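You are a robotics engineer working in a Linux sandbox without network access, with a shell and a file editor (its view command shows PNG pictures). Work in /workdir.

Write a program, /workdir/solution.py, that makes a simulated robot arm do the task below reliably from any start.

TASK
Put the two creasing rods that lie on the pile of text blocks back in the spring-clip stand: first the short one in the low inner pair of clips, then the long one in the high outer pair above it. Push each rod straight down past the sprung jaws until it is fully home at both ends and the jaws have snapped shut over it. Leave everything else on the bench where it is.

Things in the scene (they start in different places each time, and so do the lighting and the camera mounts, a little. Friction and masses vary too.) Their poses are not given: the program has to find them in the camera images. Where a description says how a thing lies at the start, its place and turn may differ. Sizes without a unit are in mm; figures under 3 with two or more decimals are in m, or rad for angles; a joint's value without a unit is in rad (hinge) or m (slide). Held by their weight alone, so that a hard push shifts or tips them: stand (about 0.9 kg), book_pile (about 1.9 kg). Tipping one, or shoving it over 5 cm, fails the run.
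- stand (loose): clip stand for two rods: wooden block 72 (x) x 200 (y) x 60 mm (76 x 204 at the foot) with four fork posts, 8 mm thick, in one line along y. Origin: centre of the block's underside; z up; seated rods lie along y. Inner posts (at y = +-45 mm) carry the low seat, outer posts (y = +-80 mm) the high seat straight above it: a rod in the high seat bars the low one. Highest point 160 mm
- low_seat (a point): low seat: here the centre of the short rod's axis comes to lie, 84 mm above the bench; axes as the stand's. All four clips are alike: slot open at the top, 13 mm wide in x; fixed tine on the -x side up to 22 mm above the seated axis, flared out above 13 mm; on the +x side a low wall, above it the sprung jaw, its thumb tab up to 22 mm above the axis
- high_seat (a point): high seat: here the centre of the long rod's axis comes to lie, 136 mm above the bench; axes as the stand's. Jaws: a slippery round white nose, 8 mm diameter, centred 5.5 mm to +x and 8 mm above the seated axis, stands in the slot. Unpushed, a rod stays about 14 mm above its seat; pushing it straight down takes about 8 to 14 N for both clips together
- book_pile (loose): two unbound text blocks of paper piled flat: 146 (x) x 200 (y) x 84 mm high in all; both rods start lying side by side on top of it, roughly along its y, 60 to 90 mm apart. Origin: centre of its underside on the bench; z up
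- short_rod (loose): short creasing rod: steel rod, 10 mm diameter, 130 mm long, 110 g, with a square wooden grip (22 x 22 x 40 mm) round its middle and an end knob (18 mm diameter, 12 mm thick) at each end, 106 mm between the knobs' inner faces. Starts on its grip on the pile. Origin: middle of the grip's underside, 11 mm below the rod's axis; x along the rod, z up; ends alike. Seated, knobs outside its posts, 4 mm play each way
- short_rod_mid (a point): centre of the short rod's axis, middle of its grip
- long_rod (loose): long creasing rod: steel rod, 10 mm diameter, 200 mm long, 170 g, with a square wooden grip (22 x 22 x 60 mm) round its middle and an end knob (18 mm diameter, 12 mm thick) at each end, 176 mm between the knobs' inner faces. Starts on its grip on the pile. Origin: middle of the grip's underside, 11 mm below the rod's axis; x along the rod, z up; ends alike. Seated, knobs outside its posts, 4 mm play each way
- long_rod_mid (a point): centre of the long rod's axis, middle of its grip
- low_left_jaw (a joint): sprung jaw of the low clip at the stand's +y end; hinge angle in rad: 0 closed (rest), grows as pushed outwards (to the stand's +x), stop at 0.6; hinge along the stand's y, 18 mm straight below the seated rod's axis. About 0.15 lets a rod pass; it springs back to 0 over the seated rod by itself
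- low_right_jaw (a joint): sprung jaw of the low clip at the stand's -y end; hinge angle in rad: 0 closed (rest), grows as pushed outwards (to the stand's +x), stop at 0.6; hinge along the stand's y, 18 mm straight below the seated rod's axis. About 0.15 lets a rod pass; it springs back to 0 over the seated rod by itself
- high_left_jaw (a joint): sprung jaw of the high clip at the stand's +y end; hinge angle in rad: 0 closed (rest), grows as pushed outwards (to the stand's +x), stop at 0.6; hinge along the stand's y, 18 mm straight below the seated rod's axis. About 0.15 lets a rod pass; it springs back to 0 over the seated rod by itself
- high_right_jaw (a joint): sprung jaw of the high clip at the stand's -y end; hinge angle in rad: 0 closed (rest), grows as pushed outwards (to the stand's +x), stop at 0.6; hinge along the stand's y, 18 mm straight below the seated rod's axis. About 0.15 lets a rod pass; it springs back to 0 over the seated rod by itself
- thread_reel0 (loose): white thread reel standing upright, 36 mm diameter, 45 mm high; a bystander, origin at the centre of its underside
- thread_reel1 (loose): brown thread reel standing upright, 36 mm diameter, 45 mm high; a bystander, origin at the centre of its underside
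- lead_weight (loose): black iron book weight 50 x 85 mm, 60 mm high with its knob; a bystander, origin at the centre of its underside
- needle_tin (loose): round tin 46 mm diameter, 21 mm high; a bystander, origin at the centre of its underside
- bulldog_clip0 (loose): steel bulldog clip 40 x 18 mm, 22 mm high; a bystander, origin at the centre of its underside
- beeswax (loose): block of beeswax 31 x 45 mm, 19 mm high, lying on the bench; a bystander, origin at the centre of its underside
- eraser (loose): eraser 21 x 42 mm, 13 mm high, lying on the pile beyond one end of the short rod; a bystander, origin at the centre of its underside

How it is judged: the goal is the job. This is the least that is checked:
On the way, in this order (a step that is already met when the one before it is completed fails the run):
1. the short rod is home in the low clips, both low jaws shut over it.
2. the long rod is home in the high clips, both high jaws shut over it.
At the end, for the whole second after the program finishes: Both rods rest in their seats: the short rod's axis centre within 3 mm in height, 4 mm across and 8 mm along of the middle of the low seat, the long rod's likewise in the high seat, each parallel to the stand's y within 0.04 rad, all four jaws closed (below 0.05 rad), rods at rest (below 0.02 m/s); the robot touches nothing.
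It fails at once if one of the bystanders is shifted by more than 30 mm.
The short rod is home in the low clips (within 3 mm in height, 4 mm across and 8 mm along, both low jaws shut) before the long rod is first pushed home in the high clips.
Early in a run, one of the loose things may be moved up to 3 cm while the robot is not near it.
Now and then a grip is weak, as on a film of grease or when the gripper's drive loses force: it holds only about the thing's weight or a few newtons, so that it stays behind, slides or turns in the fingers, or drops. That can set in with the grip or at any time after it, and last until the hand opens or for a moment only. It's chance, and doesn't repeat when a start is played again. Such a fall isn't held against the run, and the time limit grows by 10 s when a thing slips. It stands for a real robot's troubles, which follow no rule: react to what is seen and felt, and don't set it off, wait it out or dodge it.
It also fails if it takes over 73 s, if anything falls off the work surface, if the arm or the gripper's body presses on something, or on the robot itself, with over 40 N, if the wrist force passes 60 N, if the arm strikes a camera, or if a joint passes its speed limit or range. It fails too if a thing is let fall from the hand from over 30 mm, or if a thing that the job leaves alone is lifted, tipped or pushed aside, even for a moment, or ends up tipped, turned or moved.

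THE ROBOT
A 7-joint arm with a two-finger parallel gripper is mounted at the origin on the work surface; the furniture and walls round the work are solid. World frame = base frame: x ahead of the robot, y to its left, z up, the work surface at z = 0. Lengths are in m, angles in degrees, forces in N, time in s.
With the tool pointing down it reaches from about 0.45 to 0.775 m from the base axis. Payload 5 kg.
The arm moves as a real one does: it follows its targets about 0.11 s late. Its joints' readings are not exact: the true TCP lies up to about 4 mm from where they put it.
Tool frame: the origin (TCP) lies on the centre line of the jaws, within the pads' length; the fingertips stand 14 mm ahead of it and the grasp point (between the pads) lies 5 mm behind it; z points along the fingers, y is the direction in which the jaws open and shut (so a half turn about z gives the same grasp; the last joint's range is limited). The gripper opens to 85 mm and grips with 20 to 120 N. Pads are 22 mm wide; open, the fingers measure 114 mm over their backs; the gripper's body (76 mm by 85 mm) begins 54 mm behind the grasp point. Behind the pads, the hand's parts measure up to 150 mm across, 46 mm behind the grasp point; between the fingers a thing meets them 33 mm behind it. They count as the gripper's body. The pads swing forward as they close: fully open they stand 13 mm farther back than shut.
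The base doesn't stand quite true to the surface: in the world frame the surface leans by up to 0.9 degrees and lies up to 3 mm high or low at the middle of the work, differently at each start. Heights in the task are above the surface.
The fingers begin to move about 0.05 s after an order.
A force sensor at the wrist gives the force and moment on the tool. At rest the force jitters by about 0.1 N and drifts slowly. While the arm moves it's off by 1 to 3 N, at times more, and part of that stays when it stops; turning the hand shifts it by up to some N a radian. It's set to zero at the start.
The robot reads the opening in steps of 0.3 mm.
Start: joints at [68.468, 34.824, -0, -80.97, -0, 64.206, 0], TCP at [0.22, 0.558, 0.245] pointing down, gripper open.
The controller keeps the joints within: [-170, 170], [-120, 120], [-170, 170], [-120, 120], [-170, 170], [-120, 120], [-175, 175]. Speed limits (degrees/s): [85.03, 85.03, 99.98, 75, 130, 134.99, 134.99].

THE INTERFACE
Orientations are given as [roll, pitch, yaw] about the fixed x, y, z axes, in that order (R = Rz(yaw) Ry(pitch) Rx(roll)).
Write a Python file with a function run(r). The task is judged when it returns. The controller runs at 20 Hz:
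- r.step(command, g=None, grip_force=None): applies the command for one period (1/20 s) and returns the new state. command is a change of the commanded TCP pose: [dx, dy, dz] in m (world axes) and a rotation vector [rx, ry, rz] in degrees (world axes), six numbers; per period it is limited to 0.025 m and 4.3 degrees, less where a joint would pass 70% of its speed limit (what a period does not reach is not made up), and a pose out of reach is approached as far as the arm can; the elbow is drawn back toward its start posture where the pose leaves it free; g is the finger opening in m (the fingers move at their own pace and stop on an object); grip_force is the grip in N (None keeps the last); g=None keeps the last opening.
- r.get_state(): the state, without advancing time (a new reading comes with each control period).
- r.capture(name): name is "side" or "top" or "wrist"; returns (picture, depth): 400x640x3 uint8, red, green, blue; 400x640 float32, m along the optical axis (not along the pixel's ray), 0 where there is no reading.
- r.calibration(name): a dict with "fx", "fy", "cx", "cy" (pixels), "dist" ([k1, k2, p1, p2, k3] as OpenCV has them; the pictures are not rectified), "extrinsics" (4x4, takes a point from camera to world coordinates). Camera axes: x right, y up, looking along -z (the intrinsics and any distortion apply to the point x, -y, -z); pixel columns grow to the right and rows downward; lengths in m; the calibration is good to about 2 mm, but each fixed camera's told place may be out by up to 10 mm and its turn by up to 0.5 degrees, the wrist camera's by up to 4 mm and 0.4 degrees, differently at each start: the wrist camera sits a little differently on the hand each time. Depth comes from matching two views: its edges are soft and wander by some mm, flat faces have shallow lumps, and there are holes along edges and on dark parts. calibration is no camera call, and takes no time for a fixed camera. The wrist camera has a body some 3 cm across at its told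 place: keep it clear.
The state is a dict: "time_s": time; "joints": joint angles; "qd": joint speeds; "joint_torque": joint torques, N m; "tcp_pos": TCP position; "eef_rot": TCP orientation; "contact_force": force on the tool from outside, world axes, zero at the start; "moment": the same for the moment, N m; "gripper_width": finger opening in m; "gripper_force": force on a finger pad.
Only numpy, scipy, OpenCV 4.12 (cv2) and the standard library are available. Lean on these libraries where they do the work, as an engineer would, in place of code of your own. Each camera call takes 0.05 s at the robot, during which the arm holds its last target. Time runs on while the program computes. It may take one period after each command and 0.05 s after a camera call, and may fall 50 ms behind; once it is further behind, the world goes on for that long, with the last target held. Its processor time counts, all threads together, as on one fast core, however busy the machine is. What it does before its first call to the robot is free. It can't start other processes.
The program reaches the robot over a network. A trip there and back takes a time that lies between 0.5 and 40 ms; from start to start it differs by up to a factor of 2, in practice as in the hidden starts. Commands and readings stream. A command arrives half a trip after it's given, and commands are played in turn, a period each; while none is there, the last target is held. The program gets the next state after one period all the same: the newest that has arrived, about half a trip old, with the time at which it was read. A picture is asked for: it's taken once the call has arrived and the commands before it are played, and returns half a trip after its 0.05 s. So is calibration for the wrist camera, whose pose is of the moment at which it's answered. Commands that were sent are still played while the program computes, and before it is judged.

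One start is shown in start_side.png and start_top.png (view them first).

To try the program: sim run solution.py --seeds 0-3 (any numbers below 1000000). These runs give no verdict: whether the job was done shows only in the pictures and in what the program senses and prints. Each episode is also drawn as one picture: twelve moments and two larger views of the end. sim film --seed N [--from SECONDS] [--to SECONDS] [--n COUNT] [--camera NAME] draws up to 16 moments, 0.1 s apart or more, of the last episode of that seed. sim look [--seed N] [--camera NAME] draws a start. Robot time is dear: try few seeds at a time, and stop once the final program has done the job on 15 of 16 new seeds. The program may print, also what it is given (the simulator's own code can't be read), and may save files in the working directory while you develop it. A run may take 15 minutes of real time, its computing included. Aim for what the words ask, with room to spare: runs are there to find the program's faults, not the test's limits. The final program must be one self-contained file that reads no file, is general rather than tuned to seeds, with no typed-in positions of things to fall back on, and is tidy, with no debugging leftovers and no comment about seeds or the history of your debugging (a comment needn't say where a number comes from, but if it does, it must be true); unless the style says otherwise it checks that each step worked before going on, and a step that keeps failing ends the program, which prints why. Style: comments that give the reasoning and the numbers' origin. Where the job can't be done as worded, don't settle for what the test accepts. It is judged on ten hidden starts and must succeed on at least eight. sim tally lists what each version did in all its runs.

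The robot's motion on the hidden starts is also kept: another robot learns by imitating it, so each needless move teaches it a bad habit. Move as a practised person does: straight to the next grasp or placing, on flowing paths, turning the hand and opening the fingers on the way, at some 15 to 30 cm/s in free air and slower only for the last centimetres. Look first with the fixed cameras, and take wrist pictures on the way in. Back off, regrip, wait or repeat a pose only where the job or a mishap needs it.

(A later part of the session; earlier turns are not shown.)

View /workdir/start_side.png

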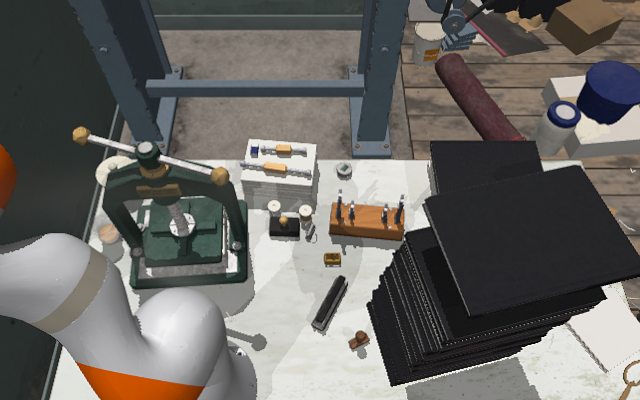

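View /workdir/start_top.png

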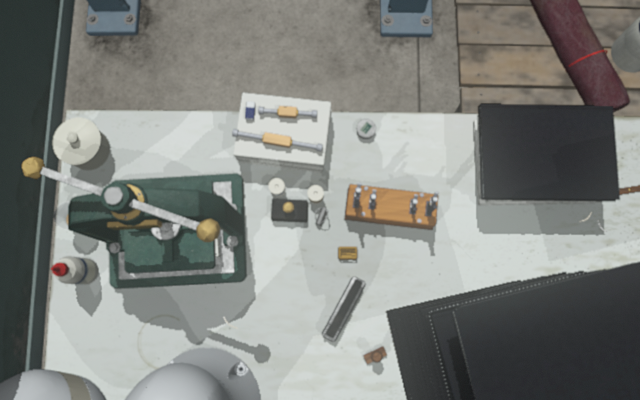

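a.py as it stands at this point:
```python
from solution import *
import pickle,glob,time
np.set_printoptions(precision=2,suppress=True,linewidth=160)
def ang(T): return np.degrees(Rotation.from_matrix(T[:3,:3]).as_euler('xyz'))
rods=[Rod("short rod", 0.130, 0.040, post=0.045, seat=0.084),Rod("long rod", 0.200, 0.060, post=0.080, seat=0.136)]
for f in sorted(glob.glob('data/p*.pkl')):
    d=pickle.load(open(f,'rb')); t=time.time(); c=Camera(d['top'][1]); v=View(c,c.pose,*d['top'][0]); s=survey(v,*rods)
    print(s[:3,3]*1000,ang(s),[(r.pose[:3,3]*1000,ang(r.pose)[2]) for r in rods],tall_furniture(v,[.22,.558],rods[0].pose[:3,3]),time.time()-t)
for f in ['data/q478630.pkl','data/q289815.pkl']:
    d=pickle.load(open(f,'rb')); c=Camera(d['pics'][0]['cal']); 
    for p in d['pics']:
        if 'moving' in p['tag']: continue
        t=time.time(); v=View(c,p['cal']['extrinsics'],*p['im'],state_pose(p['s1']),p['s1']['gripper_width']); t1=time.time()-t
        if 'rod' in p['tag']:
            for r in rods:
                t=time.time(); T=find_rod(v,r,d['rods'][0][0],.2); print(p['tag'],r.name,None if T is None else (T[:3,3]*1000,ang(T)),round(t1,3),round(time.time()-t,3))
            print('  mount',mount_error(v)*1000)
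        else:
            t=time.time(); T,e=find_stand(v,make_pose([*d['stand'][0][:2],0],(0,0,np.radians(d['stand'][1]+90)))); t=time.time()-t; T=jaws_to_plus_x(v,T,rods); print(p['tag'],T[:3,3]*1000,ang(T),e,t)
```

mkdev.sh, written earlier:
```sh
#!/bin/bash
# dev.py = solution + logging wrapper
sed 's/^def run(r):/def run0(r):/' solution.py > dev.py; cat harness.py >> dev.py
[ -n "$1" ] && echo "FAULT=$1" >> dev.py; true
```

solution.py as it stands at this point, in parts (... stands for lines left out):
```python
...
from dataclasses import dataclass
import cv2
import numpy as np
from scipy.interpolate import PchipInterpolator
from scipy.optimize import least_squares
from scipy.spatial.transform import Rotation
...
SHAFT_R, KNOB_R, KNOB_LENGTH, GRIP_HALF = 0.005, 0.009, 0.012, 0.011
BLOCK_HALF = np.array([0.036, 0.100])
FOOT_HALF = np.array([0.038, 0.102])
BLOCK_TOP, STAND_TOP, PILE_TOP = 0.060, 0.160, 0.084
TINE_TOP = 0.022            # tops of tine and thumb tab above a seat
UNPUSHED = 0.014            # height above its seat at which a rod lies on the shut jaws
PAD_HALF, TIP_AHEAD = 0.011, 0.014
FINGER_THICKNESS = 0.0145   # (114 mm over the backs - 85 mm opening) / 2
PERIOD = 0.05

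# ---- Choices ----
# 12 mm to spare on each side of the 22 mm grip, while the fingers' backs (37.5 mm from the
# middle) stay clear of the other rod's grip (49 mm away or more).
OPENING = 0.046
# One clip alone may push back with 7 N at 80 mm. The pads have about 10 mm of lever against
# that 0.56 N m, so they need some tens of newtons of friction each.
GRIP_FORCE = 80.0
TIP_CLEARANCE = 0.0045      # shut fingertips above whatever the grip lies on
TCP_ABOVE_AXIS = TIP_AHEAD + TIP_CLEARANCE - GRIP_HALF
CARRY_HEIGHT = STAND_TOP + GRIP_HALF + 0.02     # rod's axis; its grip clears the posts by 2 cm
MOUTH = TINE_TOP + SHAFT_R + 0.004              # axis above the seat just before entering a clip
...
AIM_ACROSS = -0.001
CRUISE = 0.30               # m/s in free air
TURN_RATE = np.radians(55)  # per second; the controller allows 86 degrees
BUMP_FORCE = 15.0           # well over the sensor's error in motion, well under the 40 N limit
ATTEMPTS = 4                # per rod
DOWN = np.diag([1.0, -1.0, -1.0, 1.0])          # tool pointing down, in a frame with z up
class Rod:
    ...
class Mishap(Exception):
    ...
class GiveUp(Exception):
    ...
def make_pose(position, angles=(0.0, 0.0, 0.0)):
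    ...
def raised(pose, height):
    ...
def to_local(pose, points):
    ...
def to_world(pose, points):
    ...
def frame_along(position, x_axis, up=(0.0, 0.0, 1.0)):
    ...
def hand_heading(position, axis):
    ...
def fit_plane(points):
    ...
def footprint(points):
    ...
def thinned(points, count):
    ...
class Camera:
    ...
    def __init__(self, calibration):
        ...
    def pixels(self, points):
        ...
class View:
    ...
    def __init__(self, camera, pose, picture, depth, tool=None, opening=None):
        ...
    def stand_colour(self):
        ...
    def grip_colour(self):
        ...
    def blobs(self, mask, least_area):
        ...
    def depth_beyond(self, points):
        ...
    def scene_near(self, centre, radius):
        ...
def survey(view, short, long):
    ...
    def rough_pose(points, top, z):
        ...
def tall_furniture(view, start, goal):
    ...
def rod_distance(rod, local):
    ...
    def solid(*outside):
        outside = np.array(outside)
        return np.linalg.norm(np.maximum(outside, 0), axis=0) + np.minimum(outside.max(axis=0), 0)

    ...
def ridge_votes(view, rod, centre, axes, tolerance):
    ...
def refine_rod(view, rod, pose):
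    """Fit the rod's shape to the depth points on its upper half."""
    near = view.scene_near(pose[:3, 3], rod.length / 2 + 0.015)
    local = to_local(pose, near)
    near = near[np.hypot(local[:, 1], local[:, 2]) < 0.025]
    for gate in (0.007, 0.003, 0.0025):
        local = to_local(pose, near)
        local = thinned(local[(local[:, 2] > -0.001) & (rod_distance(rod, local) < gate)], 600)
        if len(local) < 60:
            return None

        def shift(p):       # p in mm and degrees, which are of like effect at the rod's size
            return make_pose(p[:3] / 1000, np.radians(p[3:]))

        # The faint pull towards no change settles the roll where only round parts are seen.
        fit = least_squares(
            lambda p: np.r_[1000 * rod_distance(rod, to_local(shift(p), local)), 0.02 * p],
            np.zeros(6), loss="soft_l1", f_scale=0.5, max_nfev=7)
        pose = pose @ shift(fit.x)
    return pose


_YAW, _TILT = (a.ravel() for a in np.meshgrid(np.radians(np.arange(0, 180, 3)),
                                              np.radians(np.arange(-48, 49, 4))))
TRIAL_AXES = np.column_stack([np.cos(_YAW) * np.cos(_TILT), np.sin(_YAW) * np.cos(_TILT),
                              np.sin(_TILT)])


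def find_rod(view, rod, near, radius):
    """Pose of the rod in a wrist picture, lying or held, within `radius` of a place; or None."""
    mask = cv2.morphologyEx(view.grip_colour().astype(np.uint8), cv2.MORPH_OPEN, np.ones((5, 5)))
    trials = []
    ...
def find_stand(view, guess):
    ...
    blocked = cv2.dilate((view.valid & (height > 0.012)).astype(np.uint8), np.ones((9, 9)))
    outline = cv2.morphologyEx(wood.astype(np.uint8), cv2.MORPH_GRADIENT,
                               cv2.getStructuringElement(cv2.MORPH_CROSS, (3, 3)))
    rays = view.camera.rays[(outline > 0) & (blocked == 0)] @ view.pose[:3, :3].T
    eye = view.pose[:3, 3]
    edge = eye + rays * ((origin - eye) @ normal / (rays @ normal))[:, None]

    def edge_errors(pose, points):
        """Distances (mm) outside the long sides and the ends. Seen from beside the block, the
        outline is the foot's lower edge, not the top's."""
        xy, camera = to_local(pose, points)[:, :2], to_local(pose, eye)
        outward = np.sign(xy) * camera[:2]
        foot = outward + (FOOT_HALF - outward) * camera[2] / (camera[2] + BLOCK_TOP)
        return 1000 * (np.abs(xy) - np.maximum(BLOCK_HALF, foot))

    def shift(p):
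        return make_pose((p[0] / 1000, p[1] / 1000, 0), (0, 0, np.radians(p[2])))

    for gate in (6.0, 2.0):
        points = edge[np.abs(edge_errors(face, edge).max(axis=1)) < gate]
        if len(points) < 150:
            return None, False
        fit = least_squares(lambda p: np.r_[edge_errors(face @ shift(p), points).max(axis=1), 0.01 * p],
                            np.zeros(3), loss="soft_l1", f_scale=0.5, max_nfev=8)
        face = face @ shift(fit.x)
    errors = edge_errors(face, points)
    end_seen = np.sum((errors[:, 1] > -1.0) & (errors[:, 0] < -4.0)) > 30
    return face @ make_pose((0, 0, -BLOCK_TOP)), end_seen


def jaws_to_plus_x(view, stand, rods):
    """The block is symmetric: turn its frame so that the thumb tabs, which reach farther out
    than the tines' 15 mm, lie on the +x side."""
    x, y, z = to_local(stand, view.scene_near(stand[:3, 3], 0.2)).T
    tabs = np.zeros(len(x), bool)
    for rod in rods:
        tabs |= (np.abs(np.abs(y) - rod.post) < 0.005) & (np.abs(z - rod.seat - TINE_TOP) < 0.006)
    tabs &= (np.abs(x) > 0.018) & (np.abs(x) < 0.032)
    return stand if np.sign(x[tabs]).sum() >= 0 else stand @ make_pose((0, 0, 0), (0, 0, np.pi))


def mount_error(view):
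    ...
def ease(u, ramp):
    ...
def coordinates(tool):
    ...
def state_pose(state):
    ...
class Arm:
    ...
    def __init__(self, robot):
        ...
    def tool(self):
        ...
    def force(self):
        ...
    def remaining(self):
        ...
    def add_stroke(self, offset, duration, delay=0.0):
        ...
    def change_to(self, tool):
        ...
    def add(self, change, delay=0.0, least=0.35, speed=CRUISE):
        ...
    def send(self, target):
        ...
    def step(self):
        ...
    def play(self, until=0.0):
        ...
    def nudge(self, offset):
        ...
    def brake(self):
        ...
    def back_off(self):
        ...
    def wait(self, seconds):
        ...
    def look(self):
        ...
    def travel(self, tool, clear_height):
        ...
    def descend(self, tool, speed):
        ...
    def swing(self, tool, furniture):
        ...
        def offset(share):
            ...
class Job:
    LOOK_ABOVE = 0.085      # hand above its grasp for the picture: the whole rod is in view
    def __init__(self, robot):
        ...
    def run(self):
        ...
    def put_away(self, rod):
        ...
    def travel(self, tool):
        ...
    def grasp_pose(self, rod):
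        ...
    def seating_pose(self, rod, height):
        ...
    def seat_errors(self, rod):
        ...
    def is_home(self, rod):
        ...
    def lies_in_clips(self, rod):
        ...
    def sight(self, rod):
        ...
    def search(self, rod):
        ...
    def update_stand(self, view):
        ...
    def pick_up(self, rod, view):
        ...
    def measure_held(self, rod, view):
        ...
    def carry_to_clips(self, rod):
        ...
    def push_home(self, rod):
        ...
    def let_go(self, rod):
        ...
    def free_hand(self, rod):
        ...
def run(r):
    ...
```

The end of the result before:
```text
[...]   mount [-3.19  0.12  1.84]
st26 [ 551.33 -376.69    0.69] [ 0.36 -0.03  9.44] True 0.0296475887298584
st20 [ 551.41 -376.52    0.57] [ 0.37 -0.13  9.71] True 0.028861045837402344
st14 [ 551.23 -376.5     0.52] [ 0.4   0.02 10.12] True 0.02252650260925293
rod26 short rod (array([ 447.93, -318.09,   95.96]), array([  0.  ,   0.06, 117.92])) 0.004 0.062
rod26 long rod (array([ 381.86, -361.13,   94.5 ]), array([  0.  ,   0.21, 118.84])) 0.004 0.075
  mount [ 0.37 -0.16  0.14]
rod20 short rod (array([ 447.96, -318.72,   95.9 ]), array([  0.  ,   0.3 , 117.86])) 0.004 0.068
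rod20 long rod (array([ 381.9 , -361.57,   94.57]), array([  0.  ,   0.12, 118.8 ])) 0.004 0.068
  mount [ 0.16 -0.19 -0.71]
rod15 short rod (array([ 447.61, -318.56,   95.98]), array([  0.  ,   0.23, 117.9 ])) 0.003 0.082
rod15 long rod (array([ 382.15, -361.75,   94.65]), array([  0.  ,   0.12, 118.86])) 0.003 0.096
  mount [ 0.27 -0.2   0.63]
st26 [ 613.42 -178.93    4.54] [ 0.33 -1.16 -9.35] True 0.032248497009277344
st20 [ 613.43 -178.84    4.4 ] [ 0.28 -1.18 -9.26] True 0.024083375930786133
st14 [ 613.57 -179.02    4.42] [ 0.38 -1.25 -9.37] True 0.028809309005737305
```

```bash
cd /workdir; cat > b.py <<'E'
from solution import *
import pickle,glob,time,cProfile,pstats
def ortho(v,rgb,T,z=.06,res=.0003):
    y,x=np.mgrid[-.11:.11:res,.048:-.048:-res]
    P=to_world(T,np.stack([x,y,np.full_like(x,z)],-1)); u,w=v.camera.pixels(to_local(v.pose,P))
    im=cv2.remap((255*(rgb/255)**.6).astype(np.uint8)[...,::-1].copy(),u.astype(np.float32),w.astype(np.float32),1)
    m=cv2.remap(v.stand_colour().astype(np.uint8)*255,u.astype(np.float32),w.astype(np.float32),1); m=np.dstack([m//2]*3)
    for I in (im,m): cv2.rectangle(I,(40,33),(280,700),(0,255,0))
    return np.hstack([im,m])
if __name__=='__main__':
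  rows=[]
  rods=[Rod("short rod", 0.130, 0.040, post=0.045, seat=0.084),Rod("long rod", 0.200, 0.060, post=0.080, seat=0.136)]
  for f in ['data/q478630.pkl','data/q289815.pkl']:
    d=pickle.load(open(f,'rb')); c=Camera(d['pics'][0]['cal']); ims=[]
    for p in d['pics']:
        v=View(c,p['cal']['extrinsics'],*p['im'],state_pose(p['s1']),p['s1']['gripper_width'])
        if p['tag'][:2]=='st':
            T,e=find_stand(v,make_pose([*d['stand'][0][:2],0],(0,0,np.radians(d['stand'][1]+90)))); ims.append(ortho(v,p['im'][0],T))
        if p['tag']=='rod20': vv=v
    rows.append(np.hstack(ims))
  cv2.imwrite('pics/o.png',np.vstack(rows))
  cProfile.run("for i in range(10): find_rod(vv,rods[0],d['rods'][0][0],.07)",'/tmp/pr'); pstats.Stats('/tmp/pr').sort_stats('cumtime').print_stats('solution',12)
E
python3 b.py
```

View /workdir/pics/o.png

```text
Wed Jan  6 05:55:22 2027    /tmp/pr

         182553 function calls (182383 primitive calls) in 0.727 seconds

   Ordered by: cumulative time
   List reduced from 243 to 19 due to restriction <'solution'>
   List reduced from 19 to 12 due to restriction <12>

   ncalls  tottime  percall  cumtime  percall filename:lineno(function)
       10    0.004    0.000    0.726    0.073 /workdir/solution.py:320(find_rod)
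       10    0.005    0.000    0.578    0.058 /workdir/solution.py:292(refine_rod)
     1190    0.010    0.000    0.310    0.000 /workdir/solution.py:308(<lambda>)
     1220    0.065    0.000    0.191    0.000 /workdir/solution.py:261(rod_distance)
     3660    0.039    0.000    0.119    0.000 /workdir/solution.py:263(solid)
       20    0.033    0.002    0.100    0.005 /workdir/solution.py:275(ridge_votes)
     1220    0.007    0.000    0.068    0.000 /workdir/solution.py:303(shift)
     1240    0.046    0.000    0.064    0.000 /workdir/solution.py:70(make_pose)
       20    0.017    0.001    0.060    0.003 /workdir/solution.py:189(depth_beyond)
       10    0.034    0.003    0.040    0.004 /workdir/solution.py:197(scene_near)
     1260    0.035    0.000    0.035    0.000 /workdir/solution.py:81(to_local)
       20    0.027    0.001    0.027    0.001 /workdir/solution.py:146(pixels)
```

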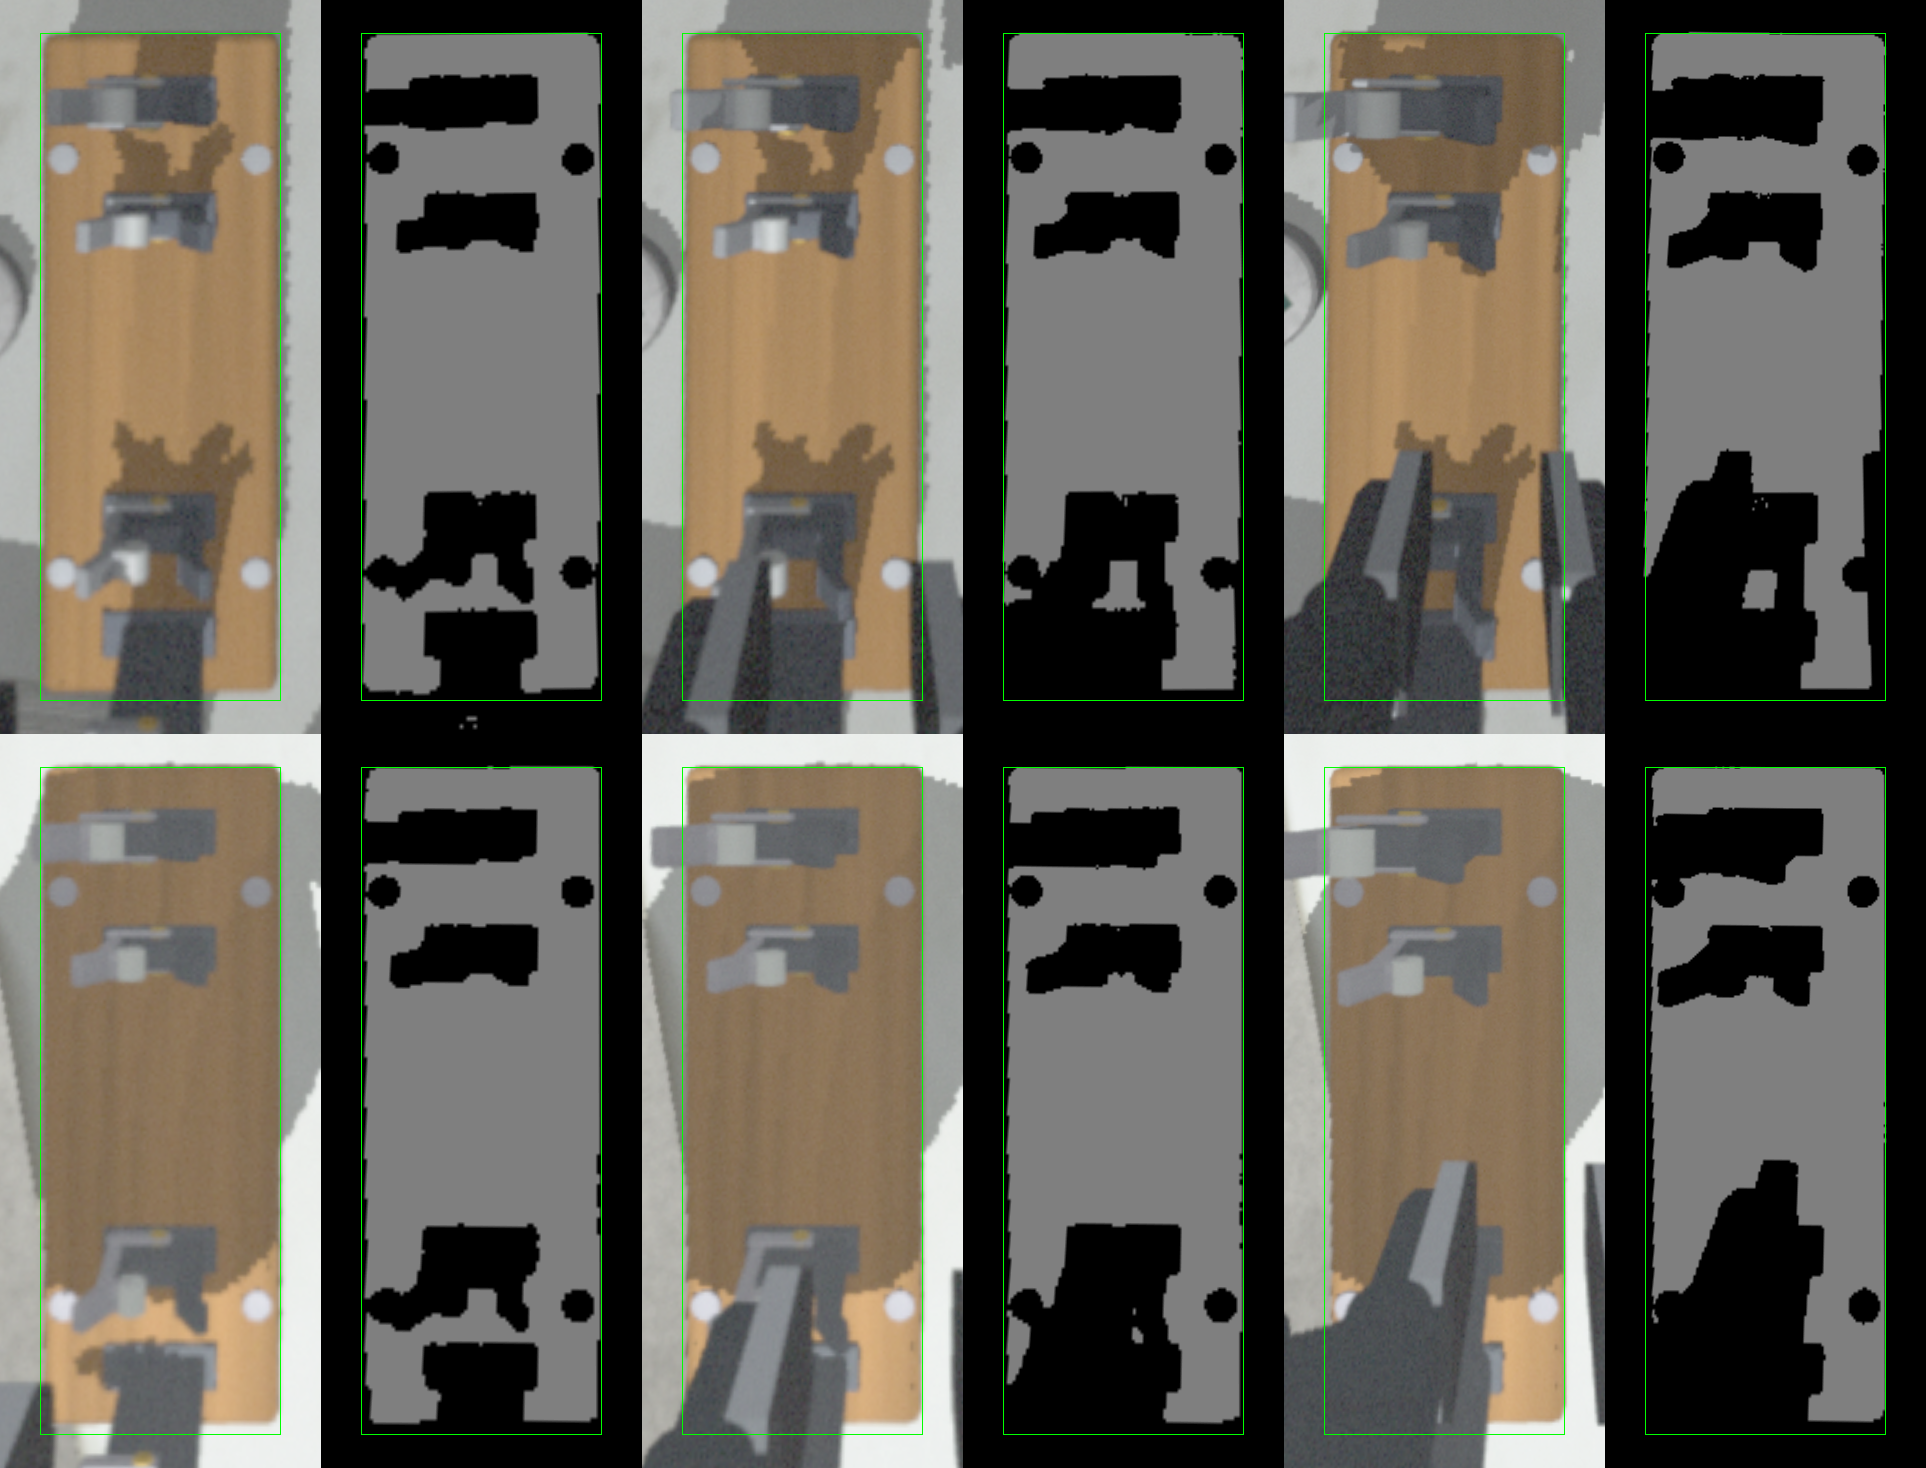

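```bash
cd /workdir; python3 - <<'E'
s=open('solution.py').read()
a=s.index('    def edge_errors(pose, points):'); b=s.index('def jaws_to_plus_x')
s=s[:a]+'''    def edge_errors(pose, points):
        """Distances (mm) outside the long sides and the ends, in the plane of the top. Depending
        on where the camera is, the outline is made by the bevel's lower edge or by the foot."""
        xy, camera = to_local(pose, points)[:, :2], to_local(pose, eye)
        outward = np.sign(xy) * camera[:2]
        outline = [outward + (half - outward) * camera[2] / (camera[2] + below)
                   for half, below in ((BLOCK_HALF, BEVEL), (FOOT_HALF, BLOCK_TOP))]
        return 1000 * (np.abs(xy) - np.maximum(*outline))

    def shift(p):
        return make_pose((p[0] / 1000, p[1] / 1000, 0), (0, 0, np.radians(p[2])))

    # The fourth unknown is how far the colour threshold puts the outline in or out all round.
    for gate in (6.0, 2.0):
        points = thinned(edge[np.abs(edge_errors(face, edge).max(axis=1)) < gate], 400)
        if len(points) < 150:
            return None, False
        fit = least_squares(
            lambda p: np.r_[edge_errors(face @ shift(p), points).max(axis=1) - p[3], 0.01 * p],
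            np.zeros(4), loss="soft_l1", f_scale=0.7, ftol=1e-3, max_nfev=8)
        face = face @ shift(fit.x)
    errors = edge_errors(face, points)
    end_seen = np.sum((errors[:, 1] > -1.5) & (errors[:, 0] < -4.0)) > 15
    return face @ make_pose((0, 0, -BLOCK_TOP)), end_seen


'''+s[b:]
s=s.replace('''# ---- Choices ----''','''BEVEL = 0.005               # of the block's top edges; measured in wrist pictures

# ---- Choices ----''')
a=s.index('    for gate in (0.007, 0.003, 0.0025):'); b=s.index('_YAW, _TILT =')
s=s[:a]+'''    for gate in (0.007, 0.003, 0.0025):
        local = to_local(pose, near)
        local = thinned(local[(local[:, 2] > -0.001) & (rod_distance(rod, local) < gate)], 500)
        if len(local) < 60:
            return None

        def moved(p):       # p is a small shift and turn, in mm and degrees
            return local - p[:3] / 1000 - np.cross(np.radians(p[3:]), local)

        # The faint pull towards no change settles the roll where only round parts are seen.
        def residuals(p):
            return np.r_[1000 * rod_distance(rod, moved(p)), 0.02 * p]

        def jacobian(p):
            probes = moved(p) + 1e-5 * np.eye(4, 3)[:, None]
            distance = rod_distance(rod, probes.reshape(-1, 3)).reshape(4, -1)
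            normal = (distance[:3] - distance[3]).T / 1e-5
            return np.vstack([-np.hstack([normal, np.radians(1000 * np.cross(local, normal))]),
                              0.02 * np.eye(6)])

        p = least_squares(residuals, np.zeros(6), jacobian, loss="soft_l1", f_scale=0.5,
                          ftol=2e-3, max_nfev=7).x
        pose = pose @ make_pose(p[:3] / 1000, np.radians(p[3:]))
    return pose


'''+s[b:]
s=s.replace('''        outside = np.array(outside)
        return np.linalg.norm(np.maximum(outside, 0), axis=0) + np.minimum(outside.max(axis=0), 0)
''','''        return (np.sqrt(sum(np.maximum(d, 0) ** 2 for d in outside))
                + np.minimum(np.maximum.reduce(outside), 0))
''')
open('solution.py','w').write(s)
E
python3 a.py; ./mkdev.sh; sim run dev.py --seeds 2
```

```text
[ 421.57 -310.27    0.  ] [ 0.    0.   -3.73] [(array([ 636.59, -148.66,   95.  ]), np.float64(-84.9492745399475)), (array([ 569.05, -147.61,   95.  ]), np.float64(-88.00178050994873))] (np.float32(0.51807153), np.float32(0.48656934), np.float32(0.44725016)) 0.11522746086120605
[ 594.75 -166.77    0.  ] [ 0.    0.   -9.02] [(array([ 485.93, -391.8 ,   95.  ]), np.float64(-105.9427947998047)), (array([ 413.43, -381.11,   95.  ]), np.float64(-98.39788055419919))] (np.float32(0.46386623), np.float32(0.48999798), np.float32(0.45800278)) 0.09460759162902832
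[ 544.68 -388.67    0.  ] [0.   0.   9.43] [(array([ 553.18, -153.99,   95.  ]), np.float64(-88.37867975234985)), (array([ 637.87, -138.09,   95.  ]), np.float64(-93.79841613769528))] (np.float32(0.479766), np.float32(0.48039144), np.float32(0.46211556)) 0.10996699333190918
[ 590.81 -177.5     0.  ] [  0.    0.  -10.2] [(array([ 449.31, -324.49,   95.  ]), np.float64(-64.00468826293945)), (array([ 383.14, -367.75,   95.  ]), np.float64(-61.115619659423835))] (np.float32(0.47255218), np.float32(0.47797808), np.float32(0.44607127)) 0.09022402763366699
rod26 short rod (array([ 545.66, -154.37,   97.55]), array([ 0.  , -0.36, 93.77])) 0.004 0.052
rod26 long rod (array([ 629.31, -138.83,   97.89]), array([ 0.  , -0.7 , 84.89])) 0.004 0.042
  mount [-3.11  0.18 -0.14]
rod20 short rod (array([ 545.72, -154.76,   97.53]), array([ 0.  , -0.68, 93.53])) 0.005 0.056
rod20 long rod (array([ 629.4 , -138.94,   97.78]), array([ 0.  , -0.54, 85.08])) 0.005 0.055
  mount [-3.16  0.24  1.48]
rod15 short rod (array([ 545.78, -154.07,   97.52]), array([ 0.  , -0.49, 93.44])) 0.004 0.053
rod15 long rod (array([ 629.29, -138.98,   97.75]), array([ 0.  , -0.53, 85.1 ])) 0.004 0.055
  mount [-3.19  0.12  1.84]
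st26 [ 551.82 -377.04    0.69] [ 0.36 -0.03  9.42] True 0.019451141357421875
st20 [ 552.19 -376.88    0.57] [ 0.37 -0.13  9.26] True 0.02010059356689453
st14 [ 551.75 -376.74    0.52] [0.4  0.02 9.5 ] True 0.02192997932434082
rod26 short rod (array([ 447.97, -318.15,   95.96]), array([  0.  ,   0.08, 117.92])) 0.005 0.052
rod26 long rod (array([ 381.84, -361.08,   94.54]), array([  0.  ,   0.2 , 118.92])) 0.005 0.047
  mount [ 0.37 -0.16  0.14]
rod20 short rod (array([ 447.92, -318.83,   95.9 ]), array([  0.  ,   0.3 , 118.13])) 0.004 0.04
rod20 long rod (array([ 381.9 , -361.57,   94.57]), array([  0.  ,   0.12, 118.8 ])) 0.004 0.039
  mount [ 0.16 -0.19 -0.71]
rod15 short rod (array([ 447.7 , -318.54,   96.  ]), array([  0.  ,   0.28, 117.72])) 0.004 0.046
rod15 long rod (array([ 382.04, -361.58,   94.65]), array([  0.  ,   0.13, 118.69])) 0.004 0.05
  mount [ 0.27 -0.2   0.63]
st26 [ 613.25 -179.46    4.54] [ 0.33 -1.16 -9.57] True 0.01929450035095215
st20 [ 613.75 -179.41    4.41] [ 0.28 -1.18 -9.35] True 0.02145528793334961
st14 [ 613.2  -179.35    4.41] [ 0.38 -1.25 -9.36] True 0.020104646682739258
seed 2: ran (16.8 s, 0.07 s of it while the program computed)
  peaks (forces smoothed over 0.04 s; joint_speed as a share of its limit): {'wrist_N': 17.5, 'joint_speed': 0.44}
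  printed:
     3.42 sight [ 545.29 -154.61   97.87] [ 0.   -0.46 93.17] tcp [-3.09  0.28  0.32]
     5.98 held [-3.58  0.12  8.44] [ 0.   -0.11 -0.1 ]
          stand True [ 551.7  -377.63    0.67] [ 0.36 -0.23  9.51]
     6.58 held [-3.45  0.2   8.5 ] [ 0.   -0.06 -0.2 ]
          stand True [ 552.4  -377.26    0.58] [ 0.38 -0.07  9.02]
          pushed [ 0.15 -0.03 -0.37] [-2.32  2.19 10.85]
          stand True [ 553.22 -376.87    0.72] [ 0.45 -0.03  8.97]
          seat [-1.55 -0.5  -0.24 -1.42 -0.5  -0.09]
    short rod is home at 8.6 s
     10.09 sight [ 630.15 -139.13   97.88] [-0.   -0.46 84.65] tcp [-3.09  0.28  0.32]
     12.75 held [-3.22 -0.2   7.98] [-0.   -0.1   0.14]
          stand True [ 552.28 -378.84    0.79] [0.36 0.05 8.95]
          pushed [ 0.17 -0.01 -0.79] [-2.27  3.3  14.14]
          stand True [ 552.38 -376.46    0.67] [ 0.39 -0.14  9.36]
          seat [-1.07 -2.2  -0.39 -0.72 -2.2  -0.25]
    long rod is home at 14.8 s
    data/r7414.pkl
seed 2 drawn, picture: /workdir/pics/film_7_2.png
1 run
```

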